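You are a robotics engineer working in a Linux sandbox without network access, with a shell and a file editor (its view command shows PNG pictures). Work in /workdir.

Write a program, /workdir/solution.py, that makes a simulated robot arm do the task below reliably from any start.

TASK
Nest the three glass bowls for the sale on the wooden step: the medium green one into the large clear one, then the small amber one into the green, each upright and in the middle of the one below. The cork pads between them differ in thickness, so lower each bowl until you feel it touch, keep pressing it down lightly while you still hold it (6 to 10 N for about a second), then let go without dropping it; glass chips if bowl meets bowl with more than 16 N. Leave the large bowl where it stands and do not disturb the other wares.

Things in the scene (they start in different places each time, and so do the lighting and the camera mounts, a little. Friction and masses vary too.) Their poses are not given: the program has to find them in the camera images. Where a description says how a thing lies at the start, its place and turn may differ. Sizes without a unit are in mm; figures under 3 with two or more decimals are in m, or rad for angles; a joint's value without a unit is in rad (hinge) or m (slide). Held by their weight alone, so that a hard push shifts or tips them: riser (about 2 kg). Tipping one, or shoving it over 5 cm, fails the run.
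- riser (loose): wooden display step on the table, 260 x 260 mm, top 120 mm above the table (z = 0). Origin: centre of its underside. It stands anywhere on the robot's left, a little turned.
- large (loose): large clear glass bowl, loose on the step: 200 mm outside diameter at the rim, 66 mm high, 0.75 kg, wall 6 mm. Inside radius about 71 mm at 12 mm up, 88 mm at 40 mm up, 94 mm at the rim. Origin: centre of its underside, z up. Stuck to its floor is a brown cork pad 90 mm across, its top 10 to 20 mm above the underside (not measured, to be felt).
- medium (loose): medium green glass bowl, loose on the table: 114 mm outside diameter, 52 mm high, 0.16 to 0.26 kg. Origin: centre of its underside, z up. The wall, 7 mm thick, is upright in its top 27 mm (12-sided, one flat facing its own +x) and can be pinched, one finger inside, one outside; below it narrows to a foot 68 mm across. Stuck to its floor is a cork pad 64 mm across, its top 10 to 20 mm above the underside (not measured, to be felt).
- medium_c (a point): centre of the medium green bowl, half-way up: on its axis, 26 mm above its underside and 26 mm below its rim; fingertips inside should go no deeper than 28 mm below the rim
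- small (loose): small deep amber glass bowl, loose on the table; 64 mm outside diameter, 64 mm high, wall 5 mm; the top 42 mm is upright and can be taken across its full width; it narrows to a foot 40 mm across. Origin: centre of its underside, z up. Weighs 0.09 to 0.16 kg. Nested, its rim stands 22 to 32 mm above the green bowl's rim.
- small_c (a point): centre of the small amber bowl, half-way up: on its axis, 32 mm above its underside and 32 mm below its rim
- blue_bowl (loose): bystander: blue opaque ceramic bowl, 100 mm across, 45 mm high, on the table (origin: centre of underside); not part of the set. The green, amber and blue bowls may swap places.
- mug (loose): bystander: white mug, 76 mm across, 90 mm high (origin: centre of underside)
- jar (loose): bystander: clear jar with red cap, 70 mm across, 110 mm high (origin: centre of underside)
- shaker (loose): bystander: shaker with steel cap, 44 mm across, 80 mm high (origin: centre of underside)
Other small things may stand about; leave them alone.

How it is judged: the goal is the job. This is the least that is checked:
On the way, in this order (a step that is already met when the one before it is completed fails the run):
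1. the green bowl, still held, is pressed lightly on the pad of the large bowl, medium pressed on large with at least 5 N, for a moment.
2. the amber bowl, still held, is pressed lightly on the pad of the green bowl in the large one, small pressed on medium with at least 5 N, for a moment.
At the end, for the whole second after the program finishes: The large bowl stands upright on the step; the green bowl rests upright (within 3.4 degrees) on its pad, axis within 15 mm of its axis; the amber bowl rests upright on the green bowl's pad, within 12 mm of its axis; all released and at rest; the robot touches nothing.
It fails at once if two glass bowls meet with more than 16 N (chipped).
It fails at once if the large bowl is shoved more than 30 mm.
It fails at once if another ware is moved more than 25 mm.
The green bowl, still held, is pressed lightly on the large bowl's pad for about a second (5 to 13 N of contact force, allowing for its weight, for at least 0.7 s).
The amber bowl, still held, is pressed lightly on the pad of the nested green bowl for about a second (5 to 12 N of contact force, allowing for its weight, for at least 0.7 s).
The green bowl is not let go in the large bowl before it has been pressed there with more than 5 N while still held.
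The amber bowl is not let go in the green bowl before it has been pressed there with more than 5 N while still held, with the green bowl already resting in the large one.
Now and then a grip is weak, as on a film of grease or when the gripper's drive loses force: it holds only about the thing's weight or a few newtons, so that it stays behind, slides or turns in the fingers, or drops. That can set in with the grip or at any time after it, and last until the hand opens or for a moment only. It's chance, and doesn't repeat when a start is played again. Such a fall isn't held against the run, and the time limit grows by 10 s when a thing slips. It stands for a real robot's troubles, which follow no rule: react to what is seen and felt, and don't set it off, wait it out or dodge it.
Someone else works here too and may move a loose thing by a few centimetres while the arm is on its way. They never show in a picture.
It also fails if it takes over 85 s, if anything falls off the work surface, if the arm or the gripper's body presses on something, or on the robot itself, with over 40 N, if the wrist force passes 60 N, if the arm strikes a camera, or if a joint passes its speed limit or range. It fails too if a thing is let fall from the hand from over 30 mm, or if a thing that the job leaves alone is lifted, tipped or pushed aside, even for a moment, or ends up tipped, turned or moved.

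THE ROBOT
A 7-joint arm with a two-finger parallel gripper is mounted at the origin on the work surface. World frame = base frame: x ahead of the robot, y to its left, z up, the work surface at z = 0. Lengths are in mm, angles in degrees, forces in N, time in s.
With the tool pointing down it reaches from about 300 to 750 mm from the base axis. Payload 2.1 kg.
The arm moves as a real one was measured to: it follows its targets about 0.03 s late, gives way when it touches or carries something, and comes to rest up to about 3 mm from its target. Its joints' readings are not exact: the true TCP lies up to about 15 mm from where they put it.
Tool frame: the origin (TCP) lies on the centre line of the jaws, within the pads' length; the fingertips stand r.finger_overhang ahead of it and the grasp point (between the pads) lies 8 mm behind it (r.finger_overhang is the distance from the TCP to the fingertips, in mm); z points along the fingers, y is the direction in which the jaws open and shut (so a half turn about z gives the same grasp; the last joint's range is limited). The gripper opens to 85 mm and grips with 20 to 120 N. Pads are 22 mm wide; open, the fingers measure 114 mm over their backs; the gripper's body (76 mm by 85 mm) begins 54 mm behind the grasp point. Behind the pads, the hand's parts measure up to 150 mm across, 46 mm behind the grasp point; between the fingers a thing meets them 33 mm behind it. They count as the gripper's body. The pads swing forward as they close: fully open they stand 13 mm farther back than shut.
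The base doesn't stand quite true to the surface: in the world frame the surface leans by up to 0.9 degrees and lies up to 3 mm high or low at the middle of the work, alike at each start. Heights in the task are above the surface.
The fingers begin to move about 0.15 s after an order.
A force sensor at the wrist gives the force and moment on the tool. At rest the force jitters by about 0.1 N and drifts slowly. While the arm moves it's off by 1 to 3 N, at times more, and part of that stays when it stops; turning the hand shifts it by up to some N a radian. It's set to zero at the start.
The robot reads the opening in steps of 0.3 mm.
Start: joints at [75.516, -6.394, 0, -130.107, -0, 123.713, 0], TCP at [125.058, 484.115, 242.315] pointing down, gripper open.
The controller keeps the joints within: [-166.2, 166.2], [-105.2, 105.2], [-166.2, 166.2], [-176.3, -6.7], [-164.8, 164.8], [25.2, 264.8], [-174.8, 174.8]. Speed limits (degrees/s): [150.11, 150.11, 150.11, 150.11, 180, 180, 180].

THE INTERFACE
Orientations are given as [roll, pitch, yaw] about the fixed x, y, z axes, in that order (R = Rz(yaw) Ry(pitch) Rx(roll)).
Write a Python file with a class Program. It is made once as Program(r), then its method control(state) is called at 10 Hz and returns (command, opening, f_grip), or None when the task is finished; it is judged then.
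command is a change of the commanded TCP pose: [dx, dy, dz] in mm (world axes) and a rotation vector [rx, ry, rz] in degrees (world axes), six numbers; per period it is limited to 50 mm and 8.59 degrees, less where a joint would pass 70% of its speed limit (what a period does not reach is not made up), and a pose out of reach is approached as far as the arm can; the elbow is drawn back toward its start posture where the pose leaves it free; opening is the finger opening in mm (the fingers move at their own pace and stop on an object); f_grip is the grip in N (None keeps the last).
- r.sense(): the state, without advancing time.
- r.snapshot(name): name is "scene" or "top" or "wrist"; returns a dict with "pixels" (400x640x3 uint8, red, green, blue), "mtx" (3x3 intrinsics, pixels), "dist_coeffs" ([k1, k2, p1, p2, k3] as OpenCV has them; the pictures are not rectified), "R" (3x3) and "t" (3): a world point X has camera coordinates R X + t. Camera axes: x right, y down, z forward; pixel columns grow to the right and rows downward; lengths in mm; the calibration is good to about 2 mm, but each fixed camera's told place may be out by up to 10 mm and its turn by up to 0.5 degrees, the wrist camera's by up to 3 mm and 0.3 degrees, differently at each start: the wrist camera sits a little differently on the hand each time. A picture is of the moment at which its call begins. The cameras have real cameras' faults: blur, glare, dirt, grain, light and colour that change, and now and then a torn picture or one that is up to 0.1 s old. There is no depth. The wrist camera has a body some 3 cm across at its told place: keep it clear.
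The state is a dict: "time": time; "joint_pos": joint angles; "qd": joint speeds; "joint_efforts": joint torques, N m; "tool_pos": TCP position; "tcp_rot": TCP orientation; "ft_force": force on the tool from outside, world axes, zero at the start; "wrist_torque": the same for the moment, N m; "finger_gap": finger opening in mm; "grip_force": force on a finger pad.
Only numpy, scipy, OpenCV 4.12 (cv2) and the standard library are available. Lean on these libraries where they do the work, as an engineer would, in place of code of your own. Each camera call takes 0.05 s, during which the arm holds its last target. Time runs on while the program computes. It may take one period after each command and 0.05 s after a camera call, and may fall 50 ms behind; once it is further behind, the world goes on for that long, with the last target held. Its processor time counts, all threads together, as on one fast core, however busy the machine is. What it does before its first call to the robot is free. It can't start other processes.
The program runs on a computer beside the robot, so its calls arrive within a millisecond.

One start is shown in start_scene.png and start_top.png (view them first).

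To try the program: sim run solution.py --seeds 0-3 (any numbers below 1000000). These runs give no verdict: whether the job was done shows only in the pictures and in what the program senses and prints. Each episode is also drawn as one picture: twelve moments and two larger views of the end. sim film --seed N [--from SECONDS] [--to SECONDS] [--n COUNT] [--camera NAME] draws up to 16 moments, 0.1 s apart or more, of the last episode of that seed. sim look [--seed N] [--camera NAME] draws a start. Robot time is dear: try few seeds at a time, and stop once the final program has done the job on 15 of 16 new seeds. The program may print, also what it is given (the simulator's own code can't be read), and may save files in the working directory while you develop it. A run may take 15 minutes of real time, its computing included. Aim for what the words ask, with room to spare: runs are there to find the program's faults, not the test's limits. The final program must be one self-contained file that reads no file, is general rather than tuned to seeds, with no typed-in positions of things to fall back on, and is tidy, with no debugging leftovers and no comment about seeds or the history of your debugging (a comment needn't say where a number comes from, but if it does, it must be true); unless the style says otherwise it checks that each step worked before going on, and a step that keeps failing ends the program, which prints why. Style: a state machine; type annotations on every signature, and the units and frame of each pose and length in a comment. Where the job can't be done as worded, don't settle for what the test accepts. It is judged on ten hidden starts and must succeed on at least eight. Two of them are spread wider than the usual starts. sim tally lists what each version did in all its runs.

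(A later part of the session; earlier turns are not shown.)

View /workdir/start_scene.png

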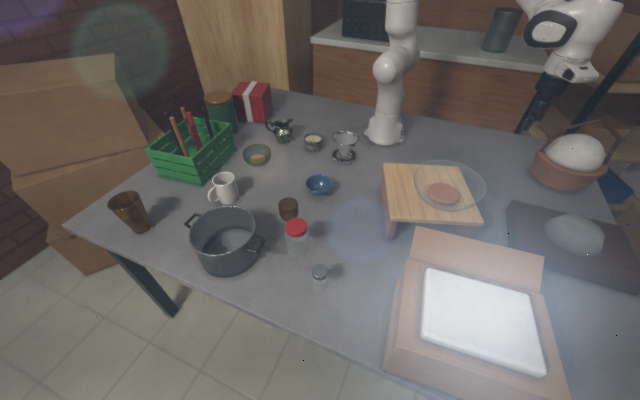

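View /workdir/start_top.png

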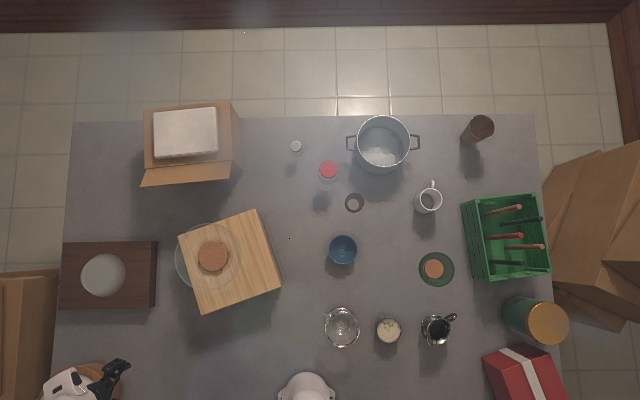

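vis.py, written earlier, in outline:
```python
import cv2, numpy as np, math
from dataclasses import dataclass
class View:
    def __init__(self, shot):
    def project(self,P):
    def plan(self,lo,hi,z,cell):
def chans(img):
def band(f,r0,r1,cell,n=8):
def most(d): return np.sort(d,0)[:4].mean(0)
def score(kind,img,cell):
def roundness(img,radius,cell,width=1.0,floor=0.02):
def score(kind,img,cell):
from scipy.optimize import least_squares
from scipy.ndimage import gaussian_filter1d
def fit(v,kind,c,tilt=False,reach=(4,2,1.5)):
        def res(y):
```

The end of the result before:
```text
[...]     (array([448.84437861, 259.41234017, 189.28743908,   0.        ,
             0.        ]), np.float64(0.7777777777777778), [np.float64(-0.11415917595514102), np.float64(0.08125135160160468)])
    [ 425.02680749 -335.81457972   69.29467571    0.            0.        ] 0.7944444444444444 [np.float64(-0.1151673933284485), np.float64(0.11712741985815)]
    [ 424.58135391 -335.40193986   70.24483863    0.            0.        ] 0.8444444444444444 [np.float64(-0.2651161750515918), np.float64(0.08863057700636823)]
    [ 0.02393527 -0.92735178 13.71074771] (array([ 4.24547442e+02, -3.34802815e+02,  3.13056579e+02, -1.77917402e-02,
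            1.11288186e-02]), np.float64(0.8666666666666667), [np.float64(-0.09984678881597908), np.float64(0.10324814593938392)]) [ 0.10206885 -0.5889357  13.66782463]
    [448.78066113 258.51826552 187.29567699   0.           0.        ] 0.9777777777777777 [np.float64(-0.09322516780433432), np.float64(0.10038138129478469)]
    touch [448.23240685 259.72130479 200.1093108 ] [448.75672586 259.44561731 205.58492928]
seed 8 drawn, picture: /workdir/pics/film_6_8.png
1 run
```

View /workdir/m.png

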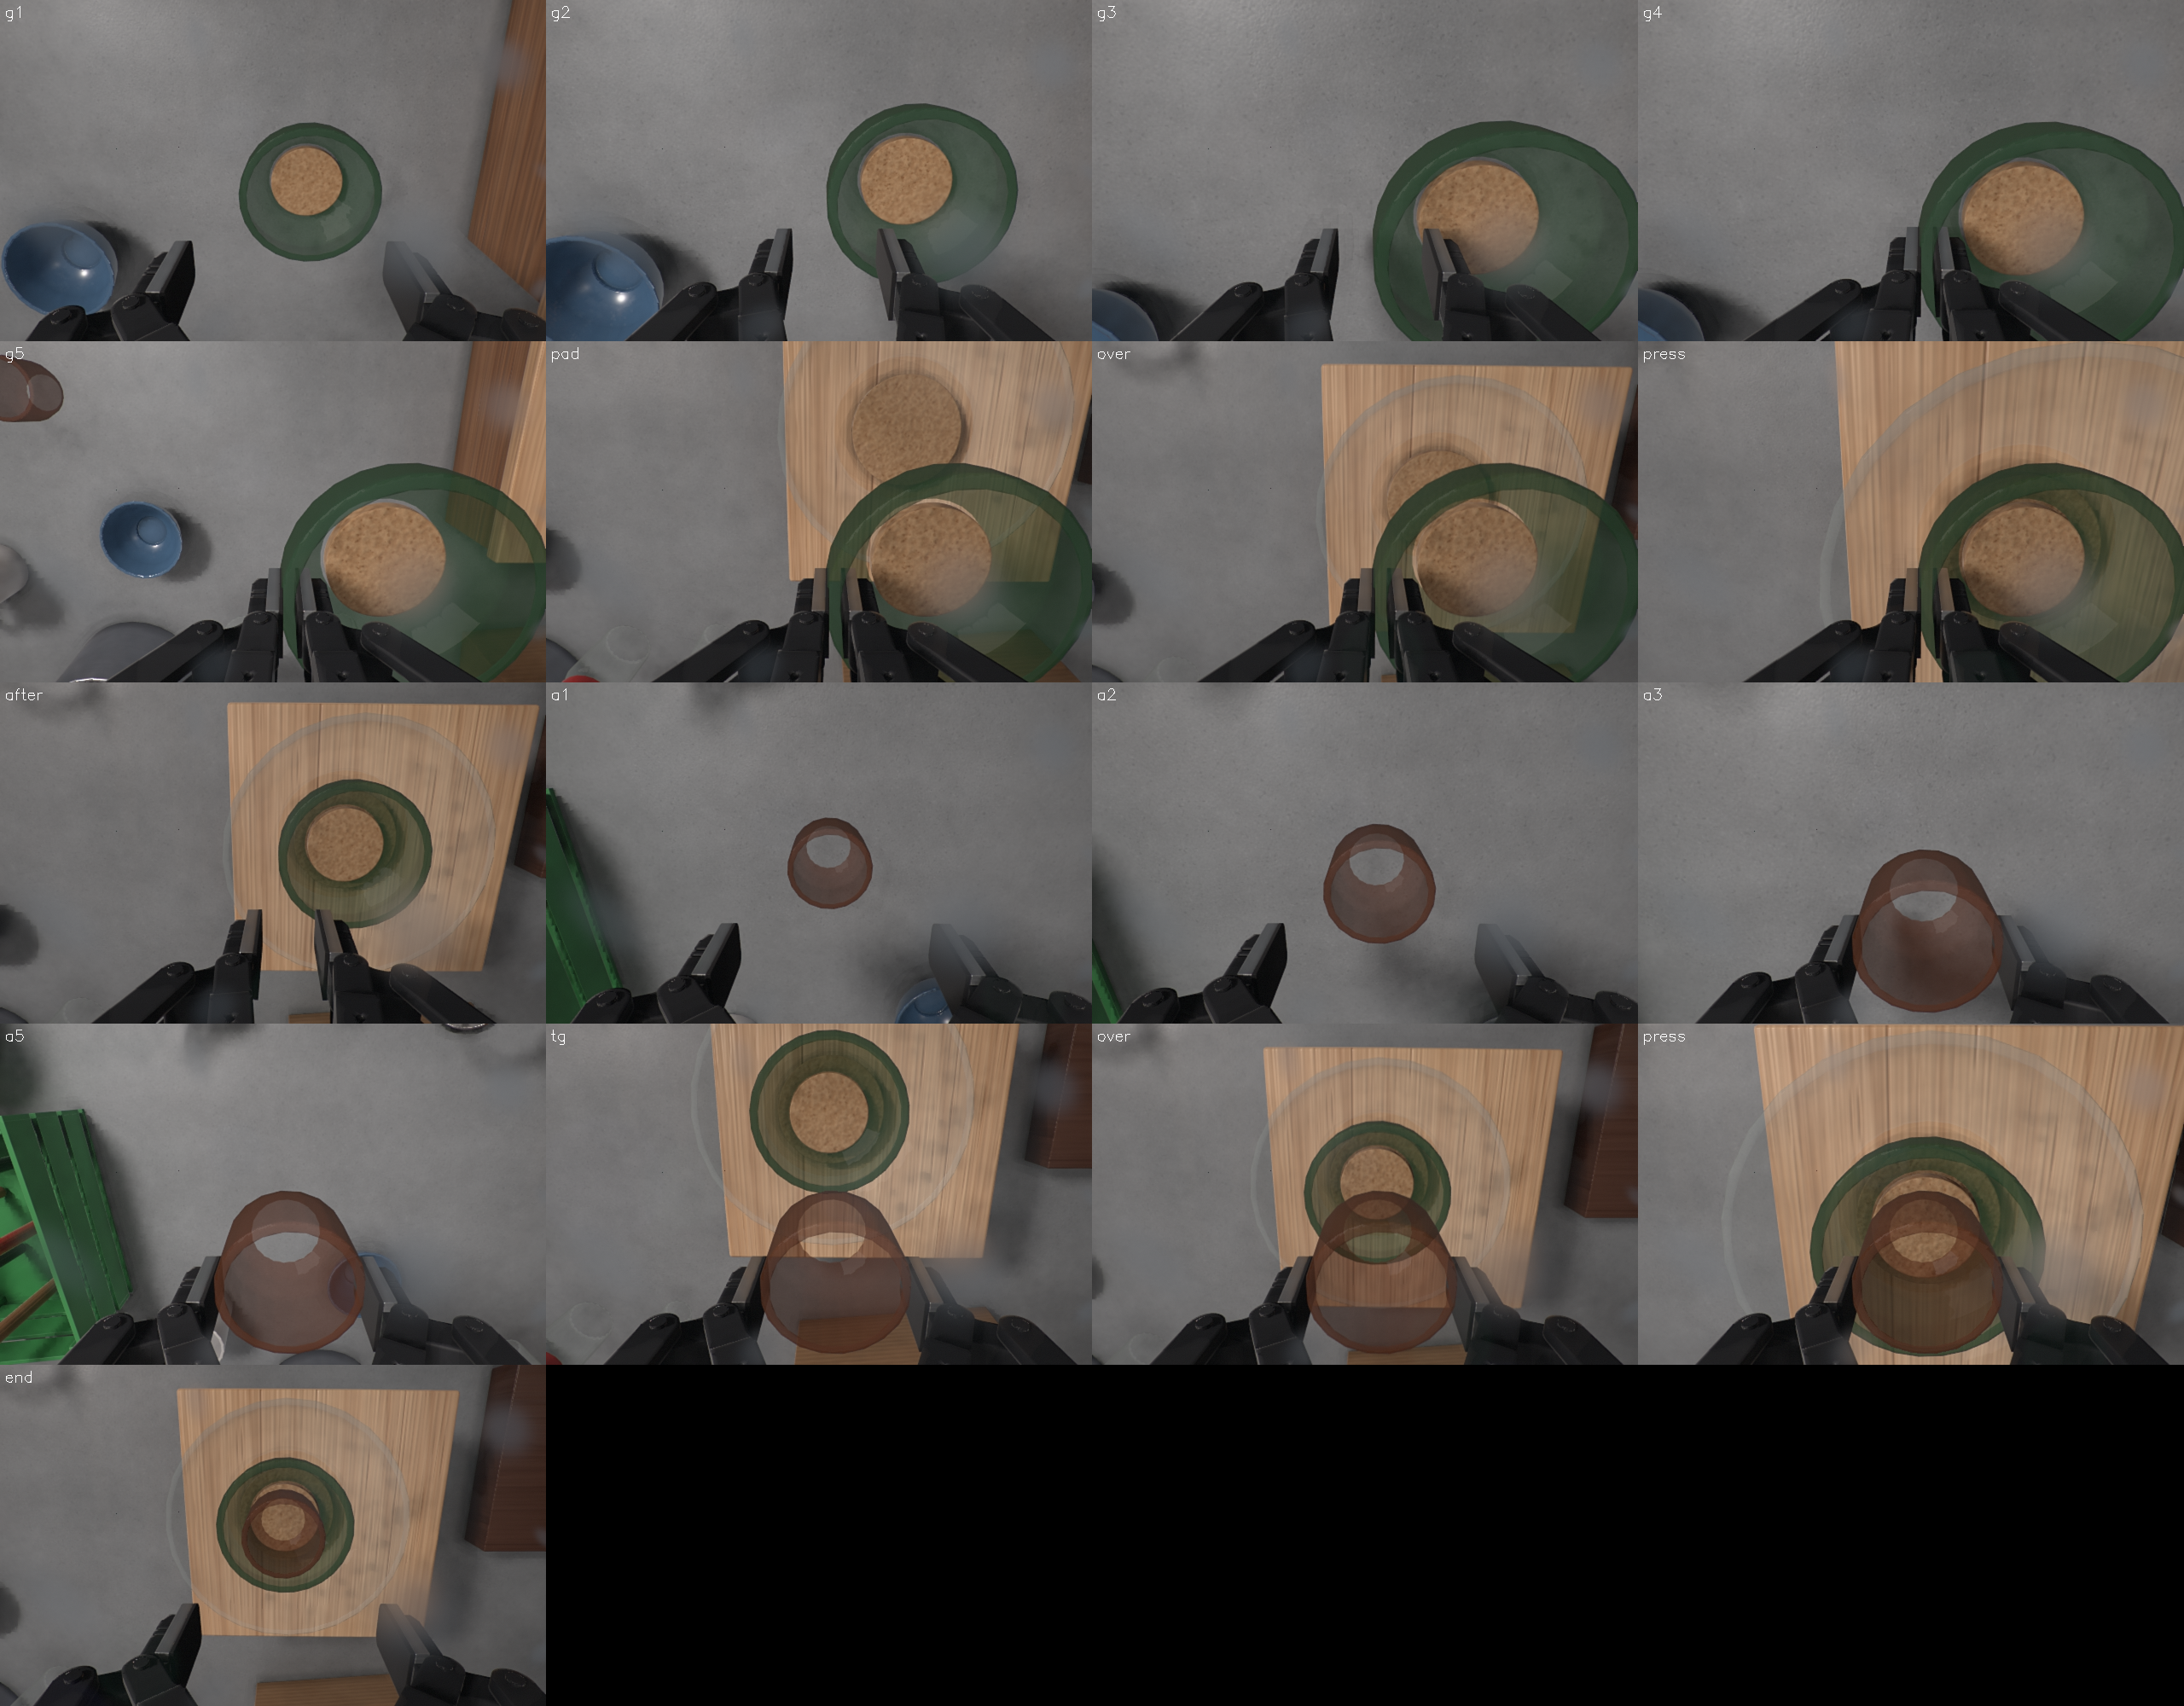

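```bash
cd /workdir; cat > t6.py <<'E'
import pickle,glob,numpy as np,sys
np.set_printoptions(precision=2,suppress=True,linewidth=200)
L,S=pickle.load(open(sorted(glob.glob('d/ex_*'))[-1],'rb'))
for l in L:
  if l['tool_pos'][2]<225 and l['time']>7: print('%.2f'%l['time'],'%.1f %.2f'%(l['cmd'][2],l['tool_pos'][2]),(l['tool_pos']-l['cmd'])[:2],l['ft_force'],l['wrist_torque'],l['open'],'%.1f %.1f'%(l['finger_gap'],l['grip_force']))
E
python3 t6.py
```

View /workdir/pics/film_6_8.png

```text
7.05 47.7 47.28 [-0.35  0.73] [-0.38  2.41 -0.17] [ 0.04 -0.05 -0.02] 0 34.2 0.0
7.15 47.7 47.22 [-0.36  0.62] [-0.53  2.25 -0.1 ] [ 0.03 -0.05 -0.03] 0 19.3 0.0
7.25 47.7 47.25 [-0.3   0.53] [-0.41  2.43  0.68] [ 0.3  -0.22 -0.14] 0 5.6 61.5
7.35 47.7 47.32 [-0.18  0.49] [-0.67  2.14  0.08] [-0.03 -0.02 -0.03] 0 5.6 61.3
7.45 47.7 47.31 [-0.18  0.48] [-0.56  2.1   0.28] [-0.04 -0.02 -0.02] 0 5.6 61.4
7.55 47.7 47.31 [-0.19  0.47] [-0.59  1.99  0.32] [-0.04 -0.03 -0.03] 0 5.6 61.4
7.65 47.7 47.31 [-0.18  0.46] [-0.64  2.02  0.35] [-0.06 -0.04 -0.03] 0 5.6 61.4
7.75 47.7 47.31 [-0.18  0.46] [-0.52  1.99  0.32] [-0.05 -0.04 -0.03] 0 5.6 61.4
7.85 52.6 47.31 [-0.18  0.45] [-0.62  2.05  0.35] [-0.06 -0.04 -0.02] 0 5.6 61.4
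8.00 66.9 48.27 [0.27 0.43] [-0.57  2.26 -2.81] [-0.09 -0.06 -0.03] 0 5.6 60.9
8.10 89.5 56.38 [1.15 0.45] [-0.98  2.77 -4.15] [-0.07 -0.06 -0.02] 0 5.6 60.9
8.20 118.5 77.87 [1.89 0.59] [-0.71  1.33 -3.33] [-0.08 -0.08 -0.03] 0 5.6 60.9
8.30 151.6 108.68 [1.98 0.79] [ 0.45  2.12 -1.93] [-0.08 -0.09 -0.02] 0 5.6 60.9
8.40 186.1 142.08 [1.52 0.81] [-0.01  2.25 -2.63] [-0.07 -0.06 -0.03] 0 5.6 60.9
8.50 219.2 176.07 [1.34 0.73] [-0.8   2.36 -3.3 ] [-0.08 -0.07 -0.02] 0 5.6 60.9
8.60 248.2 210.16 [1.22 0.76] [-0.32  2.45 -1.04] [-0.08 -0.08 -0.03] 0 5.6 60.9
12.35 210.7 224.52 [-1.24  0.08] [-0.49  2.93 -1.43] [-0.04 -0.06 -0.02] 0 5.6 61.0
12.45 201.8 212.33 [-1.29  0.05] [-0.2   1.74 -1.54] [-0.06 -0.06 -0.02] 0 5.6 61.0
12.55 196.1 202.40 [-1.15 -0.03] [-0.52  2.39 -2.57] [-0.06 -0.06 -0.02] 0 5.6 61.0
12.65 194.2 195.70 [-0.98  0.03] [-0.83  2.21 -2.25] [-0.07 -0.07 -0.01] 0 5.6 61.0
12.75 194.2 192.79 [-0.87  0.15] [-0.28  2.21 -2.51] [-0.06 -0.07 -0.02] 0 5.6 61.0
12.85 194.2 192.71 [-0.76  0.22] [-0.45  2.29 -1.88] [-0.06 -0.06 -0.03] 0 5.6 61.0
12.95 194.2 192.73 [-0.75  0.22] [-0.42  2.41 -2.09] [-0.05 -0.08 -0.03] 0 5.6 61.0
13.05 194.2 192.74 [-0.74  0.21] [-0.36  2.33 -2.14] [-0.06 -0.06 -0.03] 0 5.6 61.0
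13.15 194.2 192.75 [-0.74  0.21] [-0.38  2.39 -2.03] [-0.05 -0.07 -0.03] 0 5.6 61.0
13.25 194.2 192.76 [-0.74  0.22] [-0.46  2.38 -2.18] [-0.06 -0.07 -0.02] 0 5.6 61.0
13.35 193.5 192.77 [-0.73  0.21] [-0.38  2.35 -2.16] [-0.06 -0.07 -0.03] 0 5.6 61.0
13.45 192.8 192.77 [-0.73  0.21] [-0.32  2.28 -2.14] [-0.07 -0.07 -0.03] 0 5.6 61.0
13.55 192.1 192.68 [-0.81  0.16] [-0.23  2.31 -2.05] [-0.06 -0.07 -0.02] 0 5.6 61.0
13.65 191.4 192.09 [-0.97  0.08] [-0.53  2.57 -1.88] [-0.06 -0.06 -0.03] 0 5.6 61.0
13.75 190.7 191.16 [-0.98  0.09] [-0.76  2.54 -1.95] [-0.05 -0.07 -0.03] 0 5.6 61.0
13.85 190.0 190.37 [-0.9   0.11] [-0.49  2.58 -1.88] [-0.06 -0.07 -0.03] 0 5.6 61.0
13.95 189.3 189.77 [-0.89  0.11] [-0.53  2.68 -2.02] [-0.05 -0.07 -0.03] 0 5.6 61.0
14.05 188.6 189.14 [-0.93  0.1 ] [-0.61  2.6  -2.15] [-0.07 -0.07 -0.02] 0 5.6 61.0
14.15 187.9 188.39 [-0.94  0.1 ] [-0.66  2.34 -2.15] [-0.05 -0.07 -0.02] 0 5.6 61.0
14.25 187.2 187.66 [-0.92  0.11] [-0.46  2.47 -2.1 ] [-0.06 -0.06 -0.03] 0 5.6 61.0
14.35 186.5 186.98 [-0.91  0.1 ] [-0.45  2.38 -1.86] [-0.06 -0.06 -0.02] 0 5.6 61.0
14.45 185.8 186.30 [-0.92  0.1 ] [-0.23  2.26 -1.87] [-0.06 -0.07 -0.03] 0 5.6 61.0
14.55 185.1 185.59 [-0.93  0.1 ] [-0.53  2.47 -1.94] [-0.06 -0.07 -0.03] 0 5.6 61.0
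14.65 184.4 184.89 [-0.92  0.1 ] [-0.35  2.4  -2.04] [-0.06 -0.07 -0.02] 0 5.6 61.0
14.75 183.7 184.19 [-0.92  0.1 ] [-0.35  2.23 -2.17] [-0.06 -0.08 -0.02] 0 5.6 61.0
14.85 183.0 183.50 [-0.92  0.1 ] [-0.62  2.35 -2.36] [-0.06 -0.08 -0.03] 0 5.6 61.0
14.95 182.3 182.80 [-0.92  0.1 ] [-0.62  2.36 -2.01] [-0.06 -0.07 -0.03] 0 5.6 61.0
15.05 181.6 182.10 [-0.92  0.1 ] [-0.63  2.34 -2.02] [-0.07 -0.07 -0.02] 0 5.6 61.0
15.15 180.9 181.40 [-0.92  0.1 ] [-0.36  2.27 -1.74] [-0.05 -0.05 -0.03] 0 5.6 61.0
15.25 180.2 180.70 [-0.92  0.1 ] [-0.47  2.26 -1.8 ] [-0.06 -0.07 -0.03] 0 5.6 61.0
15.35 179.5 180.00 [-0.92  0.1 ] [-0.65  2.59 -1.84] [-0.06 -0.07 -0.03] 0 5.6 61.0
15.45 178.8 179.31 [-0.92  0.1 ] [-0.57  2.45 -1.87] [-0.05 -0.07 -0.03] 0 5.6 61.0
15.55 178.1 179.01 [-0.77  0.12] [-0.73  2.41 -0.92] [-0.04 -0.   -0.02] 0 5.6 61.2
15.65 177.4 178.88 [-0.77  0.09] [-0.96  1.98  0.11] [-0.04  0.07  0.01] 0 5.6 61.3
15.75 176.7 178.75 [-0.77  0.04] [-1.5   1.62  1.67] [-0.09  0.2   0.01] 0 5.6 61.5
15.85 176.0 178.69 [-0.77  0.01] [-1.67  1.22  2.99] [-0.14  0.28  0.03] 0 5.6 61.7
15.95 175.3 178.62 [-0.77 -0.03] [-1.94  1.18  4.35] [-0.16  0.39  0.04] 0 5.6 61.9
16.05 175.3 178.56 [-0.76 -0.06] [-2.36  0.95  5.53] [-0.19  0.5   0.05] 0 5.6 62.1
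16.15 175.3 178.55 [-0.75 -0.07] [-2.44  0.79  5.67] [-0.2   0.53  0.05] 0 5.6 62.1
16.25 175.3 178.55 [-0.75 -0.07] [-2.4   0.77  5.76] [-0.21  0.51  0.05] 0 5.6 62.1
16.35 175.3 178.55 [-0.75 -0.07] [-2.36  0.81  5.66] [-0.21  0.52  0.05] 0 5.6 62.1
16.45 175.3 178.55 [-0.76 -0.06] [-2.38  0.8   5.64] [-0.21  0.5   0.05] 0 5.6 62.1
16.55 175.3 178.55 [-0.76 -0.06] [-2.41  0.89  5.54] [-0.19  0.5   0.04] 0 5.6 62.1
16.65 175.3 178.55 [-0.76 -0.06] [-2.29  0.93  5.59] [-0.19  0.49  0.04] 0 5.6 62.1
16.75 175.3 178.55 [-0.76 -0.06] [-2.43  0.81  5.59] [-0.21  0.5   0.04] 0 5.6 62.1
16.85 175.3 178.55 [-0.76 -0.06] [-2.28  0.9   5.51] [-0.19  0.49  0.03] 0 5.6 62.1
16.95 175.3 178.55 [-0.76 -0.06] [-2.24  0.81  5.56] [-0.19  0.48  0.04] 0 5.6 62.1
17.05 175.3 178.55 [-0.75 -0.06] [-2.22  0.81  5.52] [-0.19  0.49  0.04] 0 5.6 62.1
17.15 175.3 178.55 [-0.75 -0.06] [-2.32  0.92  5.51] [-0.19  0.48  0.03] 0 5.6 62.1
17.25 175.3 178.55 [-0.75 -0.06] [-2.3   0.85  5.38] [-0.19  0.49  0.04] 25 5.6 62.1
17.40 175.3 178.55 [-0.76 -0.06] [-2.34  0.96  5.48] [-0.2   0.49  0.04] 25 5.6 62.1
17.50 175.3 178.04 [-0.75  0.1 ] [-0.69  1.82  0.58] [ 0.03 -0.04 -0.03] 25 11.5 0.0
17.60 175.3 175.42 [-0.69  0.49] [-0.99  2.29 -0.44] [ 0.06 -0.04 -0.02] 25 24.6 0.0
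17.70 175.3 174.84 [-0.41  0.48] [-0.84  2.44  0.08] [ 0.05 -0.04 -0.03] 25 24.9 0.0
17.80 175.3 174.90 [-0.3  0.4] [-0.69  2.36 -0.16] [ 0.04 -0.06 -0.03] 25 24.9 0.0
17.90 175.3 174.90 [-0.34  0.49] [-0.75  2.33 -0.03] [ 0.04 -0.05 -0.02] 25 24.9 0.0
18.00 175.3 174.90 [-0.35  0.52] [-0.67  2.31 -0.08] [ 0.04 -0.04 -0.03] 25 24.9 0.0
18.10 178.1 174.90 [-0.33  0.47] [-0.61  2.3  -0.1 ] [ 0.04 -0.05 -0.02] 25 24.9 0.0
18.20 186.2 175.65 [0.16 0.7 ] [-0.59  2.11 -0.41] [ 0.05 -0.03 -0.03] 25 24.9 0.0
18.30 198.9 180.59 [0.9  1.05] [-0.12  2.33 -0.94] [ 0.05 -0.05 -0.03] 25 24.9 0.0
18.40 214.9 192.68 [1.07 1.08] [ 0.05  2.35 -0.66] [ 0.04 -0.05 -0.03] 25 24.9 0.0
18.50 232.6 209.64 [1.05 1.03] [-0.52  2.31 -0.04] [ 0.04 -0.05 -0.04] 25 24.9 0.0
22.45 178.0 205.82 [-1.79  1.04] [ 0.03  2.64 -1.25] [ 0.02 -0.03 -0.03] 85 85.1 0.0
22.55 170.0 179.05 [-1.08  0.9 ] [-0.73  2.64 -2.27] [ 0.04 -0.05 -0.02] 85 85.1 0.0
22.65 170.0 166.90 [-0.44  0.55] [-0.39  2.16 -1.99] [ 0.03 -0.03 -0.02] 85 85.1 0.0
22.75 170.0 167.52 [ 0.29 -0.04] [-0.63  1.81 -0.24] [ 0.02 -0.04 -0.02] 85 85.1 0.0
22.85 170.0 170.35 [0.55 0.09] [-0.74  2.22  0.45] [ 0.03 -0.02 -0.02] 85 85.1 0.0
22.95 170.0 170.32 [0.33 0.64] [-0.7   2.1   0.01] [ 0.04 -0.02 -0.02] 85 85.1 0.0
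23.05 164.2 170.11 [-0.43  1.  ] [-0.91  2.32 -0.  ] [ 0.03 -0.02 -0.02] 85 85.1 0.0
23.20 149.0 168.44 [-3.06  1.34] [-0.65  2.41  0.92] [ 0.02 -0.01 -0.03] 85 85.1 0.0
23.30 130.3 158.64 [-5.1   1.42] [-1.04  2.03  2.02] [ 0.03 -0.02 -0.02] 85 85.1 0.0
23.40 115.1 137.66 [-4.78  1.72] [-0.62  2.24  0.85] [ 0.03 -0.03 -0.02] 85 85.1 0.0
23.50 109.3 116.00 [-2.5   1.41] [ 0.32  2.42 -1.12] [ 0.04 -0.06 -0.03] 85 85.1 0.0
23.60 109.3 105.38 [-0.66  0.97] [-0.78  2.66 -1.8 ] [ 0.04 -0.05 -0.03] 85 85.1 0.0
23.70 109.3 106.92 [0.43 0.2 ] [-0.75  2.4   0.08] [ 0.01 -0.06 -0.03] 85 85.1 0.0
23.80 109.3 110.00 [0.57 0.17] [-0.39  2.43  0.6 ] [ 0.03 -0.02 -0.02] 85 85.1 0.0
23.90 109.3 109.81 [0.26 0.64] [-0.6   2.11 -0.14] [ 0.03 -0.02 -0.01] 85 85.1 0.0
24.00 107.7 109.54 [0.28 0.93] [-0.68  1.96  0.05] [ 0.02 -0.03 -0.02] 85 85.1 0.0
24.15 103.1 109.21 [0.07 0.82] [-0.54  1.82  0.28] [ 0.02 -0.03 -0.03] 85 85.1 0.0
24.25 96.0 106.72 [-0.12  1.19] [-0.69  2.49  0.63] [ 0.03 -0.03 -0.03] 85 85.1 0.0
24.35 87.4 99.95 [-0.4   1.05] [-0.85  2.29  0.21] [ 0.02 -0.04 -0.03] 85 85.1 0.0
24.45 78.2 90.48 [-0.73  0.8 ] [-0.32  2.19  0.32] [ 0.04 -0.02 -0.02] 85 85.1 0.0
24.55 69.5 80.96 [-0.79  0.63] [-0.38  1.93  0.06] [ 0.02 -0.04 -0.03] 85 85.1 0.0
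24.65 62.5 72.18 [-0.72  0.67] [-0.45  1.95 -0.19] [ 0.02 -0.03 -0.02] 85 85.1 0.0
24.75 57.8 64.43 [-0.68  0.68] [-0.98  2.12 -0.37] [ 0.02 -0.03 -0.02] 85 85.1 0.0
24.85 56.2 58.74 [-0.6   0.63] [-0.75  2.26 -0.17] [ 0.03 -0.04 -0.02] 85 85.1 0.0
24.95 56.2 56.19 [-0.43  0.63] [-0.52  2.39 -0.29] [ 0.02 -0.04 -0.03] 85 85.1 0.0
25.05 56.2 56.07 [-0.17  0.72] [-0.31  2.48  0.2 ] [ 0.03 -0.04 -0.03] 85 85.1 0.0
25.15 56.2 55.97 [-0.05  0.92] [-0.45  2.36  0.05] [ 0.03 -0.03 -0.02] 85 85.1 0.0
25.25 56.2 55.89 [-0.01  0.94] [-0.31  2.38  0.18] [ 0.02 -0.03 -0.04] 85 85.1 0.0
25.35 56.2 55.81 [-0.06  0.86] [-0.5   2.25  0.18] [ 0.03 -0.03 -0.02] 0 85.1 0.0
25.45 56.2 55.74 [-0.1  0.8] [-0.62  2.15  0.02] [ 0.03 -0.03 -0.02] 0 85.1 0.0
25.55 56.2 55.70 [-0.04  0.83] [-0.59  2.1   0.07] [ 0.02 -0.04 -0.02] 0 79.5 0.0
25.65 56.2 55.68 [-0.02  0.88] [-0.52  2.17  0.12] [ 0.02 -0.03 -0.02] 0 65.8 0.0
25.75 56.2 58.96 [ 1.42 -0.14] [-0.42  1.98  0.61] [-0.03 -0.11 -0.03] 0 61.9 67.4
25.85 56.2 56.63 [-0.33  1.1 ] [-0.9   2.23 -1.29] [ 0.04 -0.01 -0.02] 0 61.9 67.4
25.95 56.2 56.65 [-0.05  1.  ] [-0.44  2.21 -0.87] [ 0.01 -0.05 -0.03] 0 61.9 67.4
26.05 56.2 56.54 [-0.1   1.04] [-0.68  2.48  1.12] [ 0.06 -0.01 -0.03] 0 61.9 67.5
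26.15 56.2 56.53 [-0.07  1.  ] [-0.88  2.48  1.46] [ 0.08  0.03 -0.02] 0 61.9 67.5
26.25 56.2 56.53 [-0.05  0.96] [-0.89  2.44  1.43] [ 0.09  0.04 -0.02] 0 61.9 67.5
26.35 61.2 56.53 [-0.02  0.93] [-0.68  2.45  1.67] [ 0.09  0.05 -0.03] 0 61.9 67.5
26.50 75.6 57.40 [0.3 0.6] [-0.18  2.71 -1.85] [ 0.02 -0.03 -0.03] 0 61.9 67.4
26.60 98.3 65.49 [ 1.1  -0.01] [-0.62  1.98 -4.48] [ 0.01 -0.04 -0.03] 0 61.9 67.4
26.70 127.5 87.22 [ 1.84 -0.34] [-0.13  3.23 -2.13] [ 0.01 -0.06 -0.03] 0 61.9 67.4
26.80 160.8 118.35 [ 2.09 -0.33] [-0.48  3.27 -1.25] [-0.01 -0.05 -0.03] 0 61.9 67.4
26.90 195.5 151.88 [ 1.63 -0.04] [-0.97  3.   -1.36] [ 0.   -0.05 -0.03] 0 61.9 67.4
27.00 228.8 186.01 [1.47 0.09] [-0.84  2.96 -1.32] [ 0.01 -0.06 -0.03] 0 61.9 67.4
27.10 257.9 220.34 [1.4  0.21] [-0.08  1.75 -0.87] [-0.   -0.06 -0.04] 0 61.9 67.4
32.45 215.6 218.42 [-0.88  0.25] [-0.58  2.   -1.62] [ 0.05 -0.05 -0.02] 0 61.9 67.4
32.55 215.6 214.41 [-0.63  0.23] [-0.67  2.07 -1.78] [ 0.05 -0.06 -0.02] 0 61.9 67.4
32.65 215.6 214.37 [-0.4   0.39] [-0.84  2.24 -1.03] [ 0.05 -0.06 -0.02] 0 61.9 67.4
32.75 215.6 214.54 [-0.33  0.58] [-0.87  2.   -1.08] [ 0.04 -0.06 -0.02] 0 61.9 67.4
32.85 215.6 214.56 [-0.31  0.54] [-0.71  1.91 -1.15] [ 0.05 -0.06 -0.02] 0 61.9 67.4
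32.95 215.6 214.58 [-0.28  0.5 ] [-0.81  1.94 -0.97] [ 0.04 -0.05 -0.02] 0 61.9 67.4
33.05 215.6 214.60 [-0.29  0.52] [-0.72  1.98 -1.13] [ 0.04 -0.05 -0.02] 0 61.9 67.4
33.15 214.9 214.61 [-0.3   0.54] [-0.74  2.07 -0.98] [ 0.05 -0.06 -0.02] 0 61.9 67.4
33.25 214.2 214.63 [-0.28  0.52] [-0.69  1.94 -1.09] [ 0.05 -0.06 -0.02] 0 61.9 67.4
33.35 213.5 214.45 [-0.42  0.4 ] [-0.81  2.11 -0.89] [ 0.03 -0.07 -0.02] 0 61.9 67.4
33.45 212.8 213.89 [-0.77  0.2 ] [-0.85  2.06 -1.07] [ 0.04 -0.06 -0.02] 0 61.9 67.4
33.55 212.1 213.15 [-0.76  0.22] [-0.81  2.15 -0.77] [ 0.04 -0.06 -0.02] 0 61.9 67.4
33.65 211.4 212.33 [-0.71  0.25] [-0.6   2.01 -1.04] [ 0.05 -0.06 -0.02] 0 61.9 67.4
33.75 210.7 211.64 [-0.67  0.24] [-0.5   2.03 -0.8 ] [ 0.05 -0.05 -0.02] 0 61.9 67.4
33.85 210.0 211.00 [-0.69  0.24] [-0.43  2.04 -0.91] [ 0.05 -0.06 -0.02] 0 61.9 67.4
33.95 209.3 210.31 [-0.72  0.24] [-0.37  1.93 -0.88] [ 0.04 -0.05 -0.02] 0 61.9 67.4
34.05 208.6 209.58 [-0.7   0.24] [-0.62  1.97 -0.95] [ 0.05 -0.06 -0.02] 0 61.9 67.4
34.15 207.9 208.87 [-0.69  0.24] [-0.67  1.82 -0.81] [ 0.04 -0.06 -0.02] 0 61.9 67.4
34.25 207.2 208.19 [-0.69  0.24] [-0.61  2.11 -0.78] [ 0.05 -0.06 -0.02] 0 61.9 67.4
34.35 206.5 207.50 [-0.7   0.24] [-0.49  2.27 -0.79] [ 0.04 -0.06 -0.03] 0 61.9 67.4
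34.45 205.8 206.79 [-0.7   0.24] [-0.68  2.33 -0.74] [ 0.04 -0.05 -0.03] 0 61.9 67.4
34.55 205.1 206.09 [-0.69  0.24] [-0.55  2.4  -0.74] [ 0.05 -0.06 -0.02] 0 61.9 67.4
34.65 204.4 205.39 [-0.69  0.24] [-0.44  2.38 -1.13] [ 0.03 -0.06 -0.01] 0 61.9 67.4
34.75 203.7 204.70 [-0.69  0.24] [-0.51  2.4  -0.96] [ 0.04 -0.06 -0.02] 0 61.9 67.4
34.85 203.0 203.99 [-0.69  0.24] [-0.52  2.32 -0.85] [ 0.05 -0.05 -0.03] 0 61.9 67.4
34.95 202.3 203.29 [-0.69  0.24] [-0.4   1.99 -1.04] [ 0.05 -0.06 -0.03] 0 61.9 67.4
35.05 201.6 202.60 [-0.69  0.24] [-0.52  2.17 -0.72] [ 0.05 -0.05 -0.04] 0 61.9 67.4
35.15 200.9 201.90 [-0.69  0.24] [-0.64  2.25 -0.96] [ 0.06 -0.05 -0.02] 0 61.9 67.4
35.25 200.2 201.20 [-0.69  0.24] [-0.51  2.16 -0.83] [ 0.05 -0.05 -0.02] 0 61.9 67.4
35.35 199.5 200.50 [-0.69  0.24] [-0.79  2.15 -0.58] [ 0.06 -0.05 -0.03] 0 61.9 67.4
35.45 198.8 200.39 [-0.58  0.28] [-1.22  2.06  1.15] [ 0.01  0.08 -0.02] 0 61.9 67.6
35.55 198.1 200.33 [-0.6   0.29] [-1.13  1.71  2.08] [-0.04  0.13 -0.01] 0 61.9 67.7
35.65 197.4 200.27 [-0.58  0.28] [-1.53  1.51  3.3 ] [-0.06  0.23 -0.01] 0 61.9 67.8
35.75 196.7 200.21 [-0.56  0.28] [-1.83  1.4   4.6 ] [-0.11  0.32 -0.01] 0 61.9 68.0
35.85 196.0 200.16 [-0.54  0.28] [-2.02  1.28  5.94] [-0.16  0.39 -0.02] 0 61.9 68.1
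35.95 196.0 200.11 [-0.52  0.28] [-2.33  1.04  7.23] [-0.21  0.48 -0.01] 0 61.9 68.2
36.05 196.0 200.11 [-0.51  0.28] [-2.43  1.04  7.42] [-0.22  0.52 -0.01] 0 61.9 68.3
36.15 196.0 200.11 [-0.51  0.28] [-2.37  1.02  7.46] [-0.21  0.52  0.  ] 0 61.9 68.3
36.25 196.0 200.11 [-0.51  0.28] [-2.42  1.06  7.46] [-0.22  0.51 -0.01] 0 61.9 68.3
36.35 196.0 200.11 [-0.51  0.28] [-2.38  1.17  7.51] [-0.22  0.52 -0.01] 0 61.9 68.3
36.45 196.0 200.11 [-0.52  0.29] [-2.44  1.16  7.47] [-0.21  0.52 -0.  ] 0 61.9 68.3
36.55 196.0 200.11 [-0.52  0.29] [-2.48  1.03  7.48] [-0.22  0.5  -0.01] 0 61.9 68.3
36.65 196.0 200.11 [-0.52  0.29] [-2.51  1.05  7.56] [-0.21  0.51 -0.01] 0 61.9 68.3
36.75 196.0 200.11 [-0.52  0.29] [-2.37  1.1   7.51] [-0.22  0.5  -0.01] 0 61.9 68.3
36.85 196.0 200.11 [-0.52  0.3 ] [-2.43  1.12  7.47] [-0.21  0.52 -0.01] 0 61.9 68.3
36.95 196.0 200.11 [-0.52  0.3 ] [-2.41  1.05  7.54] [-0.21  0.51 -0.01] 0 61.9 68.3
37.05 196.0 200.11 [-0.52  0.3 ] [-2.39  1.02  7.64] [-0.21  0.51 -0.  ] 0 61.9 68.3
37.15 196.0 200.11 [-0.52  0.3 ] [-2.41  1.08  7.5 ] [-0.21  0.52 -0.01] 80 61.9 68.3
37.30 196.0 200.11 [-0.52  0.3 ] [-2.45  1.05  7.53] [-0.2   0.51 -0.  ] 80 61.9 68.3
37.40 196.0 199.14 [-0.71  0.21] [-0.56  2.46  0.46] [ 0.04 -0.04 -0.03] 80 67.5 0.0
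37.50 196.0 195.58 [-0.71  0.25] [-0.95  1.94 -0.45] [ 0.05 -0.04 -0.02] 80 79.5 0.0
37.60 196.0 195.15 [-0.3   0.45] [-0.72  1.82  0.14] [ 0.05 -0.04 -0.03] 80 80.1 0.0
37.70 196.0 195.44 [-0.05  0.59] [-0.75  2.18 -0.01] [ 0.04 -0.05 -0.02] 80 80.1 0.0
37.80 196.0 195.44 [-0.06  0.61] [-0.86  2.   -0.1 ] [ 0.05 -0.05 -0.02] 80 80.1 0.0
37.90 196.0 195.44 [-0.05  0.61] [-0.86  1.99  0.  ] [ 0.04 -0.05 -0.01] 80 80.1 0.0
38.00 199.0 195.44 [-0.05  0.6 ] [-0.86  2.09 -0.  ] [ 0.05 -0.04 -0.02] 80 80.1 0.0
38.10 207.8 196.29 [0.35 0.83] [-0.64  2.21 -0.39] [ 0.05 -0.05 -0.01] 80 80.1 0.0
38.20 221.5 201.79 [0.86 1.08] [-0.18  1.76 -1.74] [ 0.06 -0.05 -0.02] 80 80.1 0.0
38.30 238.8 215.01 [1.11 1.14] [-0.81  2.37 -0.64] [ 0.06 -0.06 -0.03] 80 80.1 0.0
```

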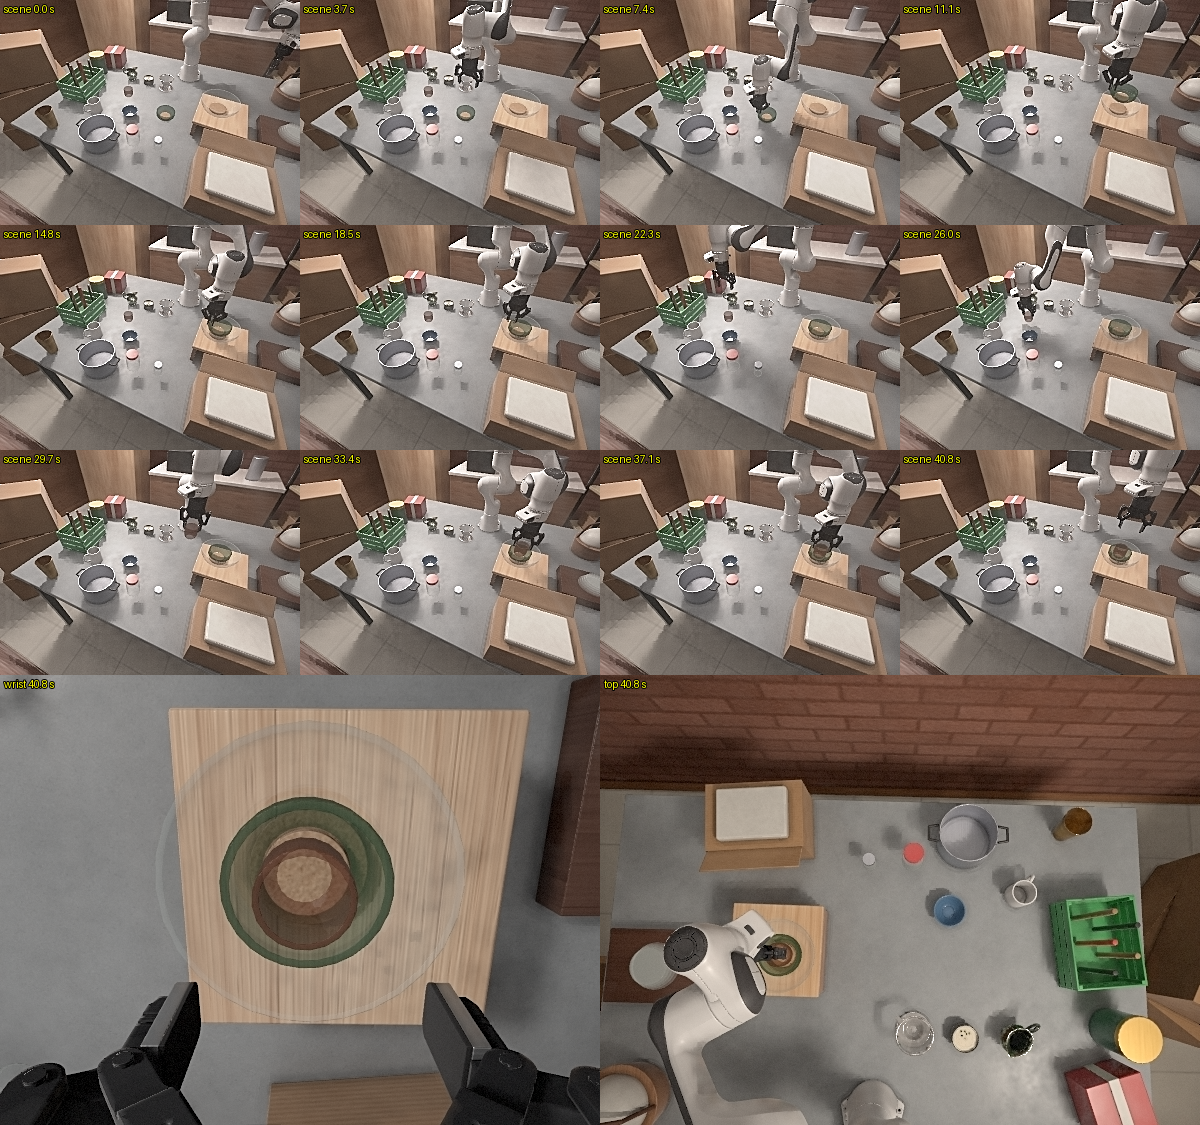

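```bash
cd /workdir; cat > t7.py <<'E'
from vis import *
import pickle,glob,time
c=pickle.load(open(sorted(glob.glob('d/cap*'))[0],'rb'))['top'][0]
ims=[]
def clutter(img):
    l=cv2.GaussianBlur(np.log(img.astype('f4')+12),(0,0),1.0)
    lum=l.mean(-1); ch=l-lum[...,None]; ch-=np.median(ch,(0,1))
    tint=np.linalg.norm(cv2.GaussianBlur(ch,(0,0),1),axis=-1)
    e=np.hypot(cv2.Sobel(lum,-1,1,0),cv2.Sobel(lum,-1,0,1))/8
    k=cv2.getStructuringElement(cv2.MORPH_ELLIPSE,(9,9))
    ridge=cv2.morphologyEx(lum,cv2.MORPH_TOPHAT,k)
    return tint>0.14,e>0.07,ridge>0.13
for s in [1,2,3,6,9,10,11,13,14,16,18,19,21,25,27,28,31,32,37,39,41,44,45,47]:
    im=cv2.imread(f'tops/{s}.png'); c['pixels']=im[...,::-1]; v=View(c)
    img,P=v.plan((180,-640),(860,400),60,3.)
    a,b,d=clutter(img); o=img[...,::-1].copy()
    o[b]=(0,255,255);o[d]=(255,0,0);o[a]=(0,0,255)
    ims.append(o[::-1,::-1])
cv2.imwrite('m.png',np.vstack([np.hstack(ims[k:k+4]) for k in range(0,24,4)]))
E
python3 t7.py
```

View /workdir/m.png

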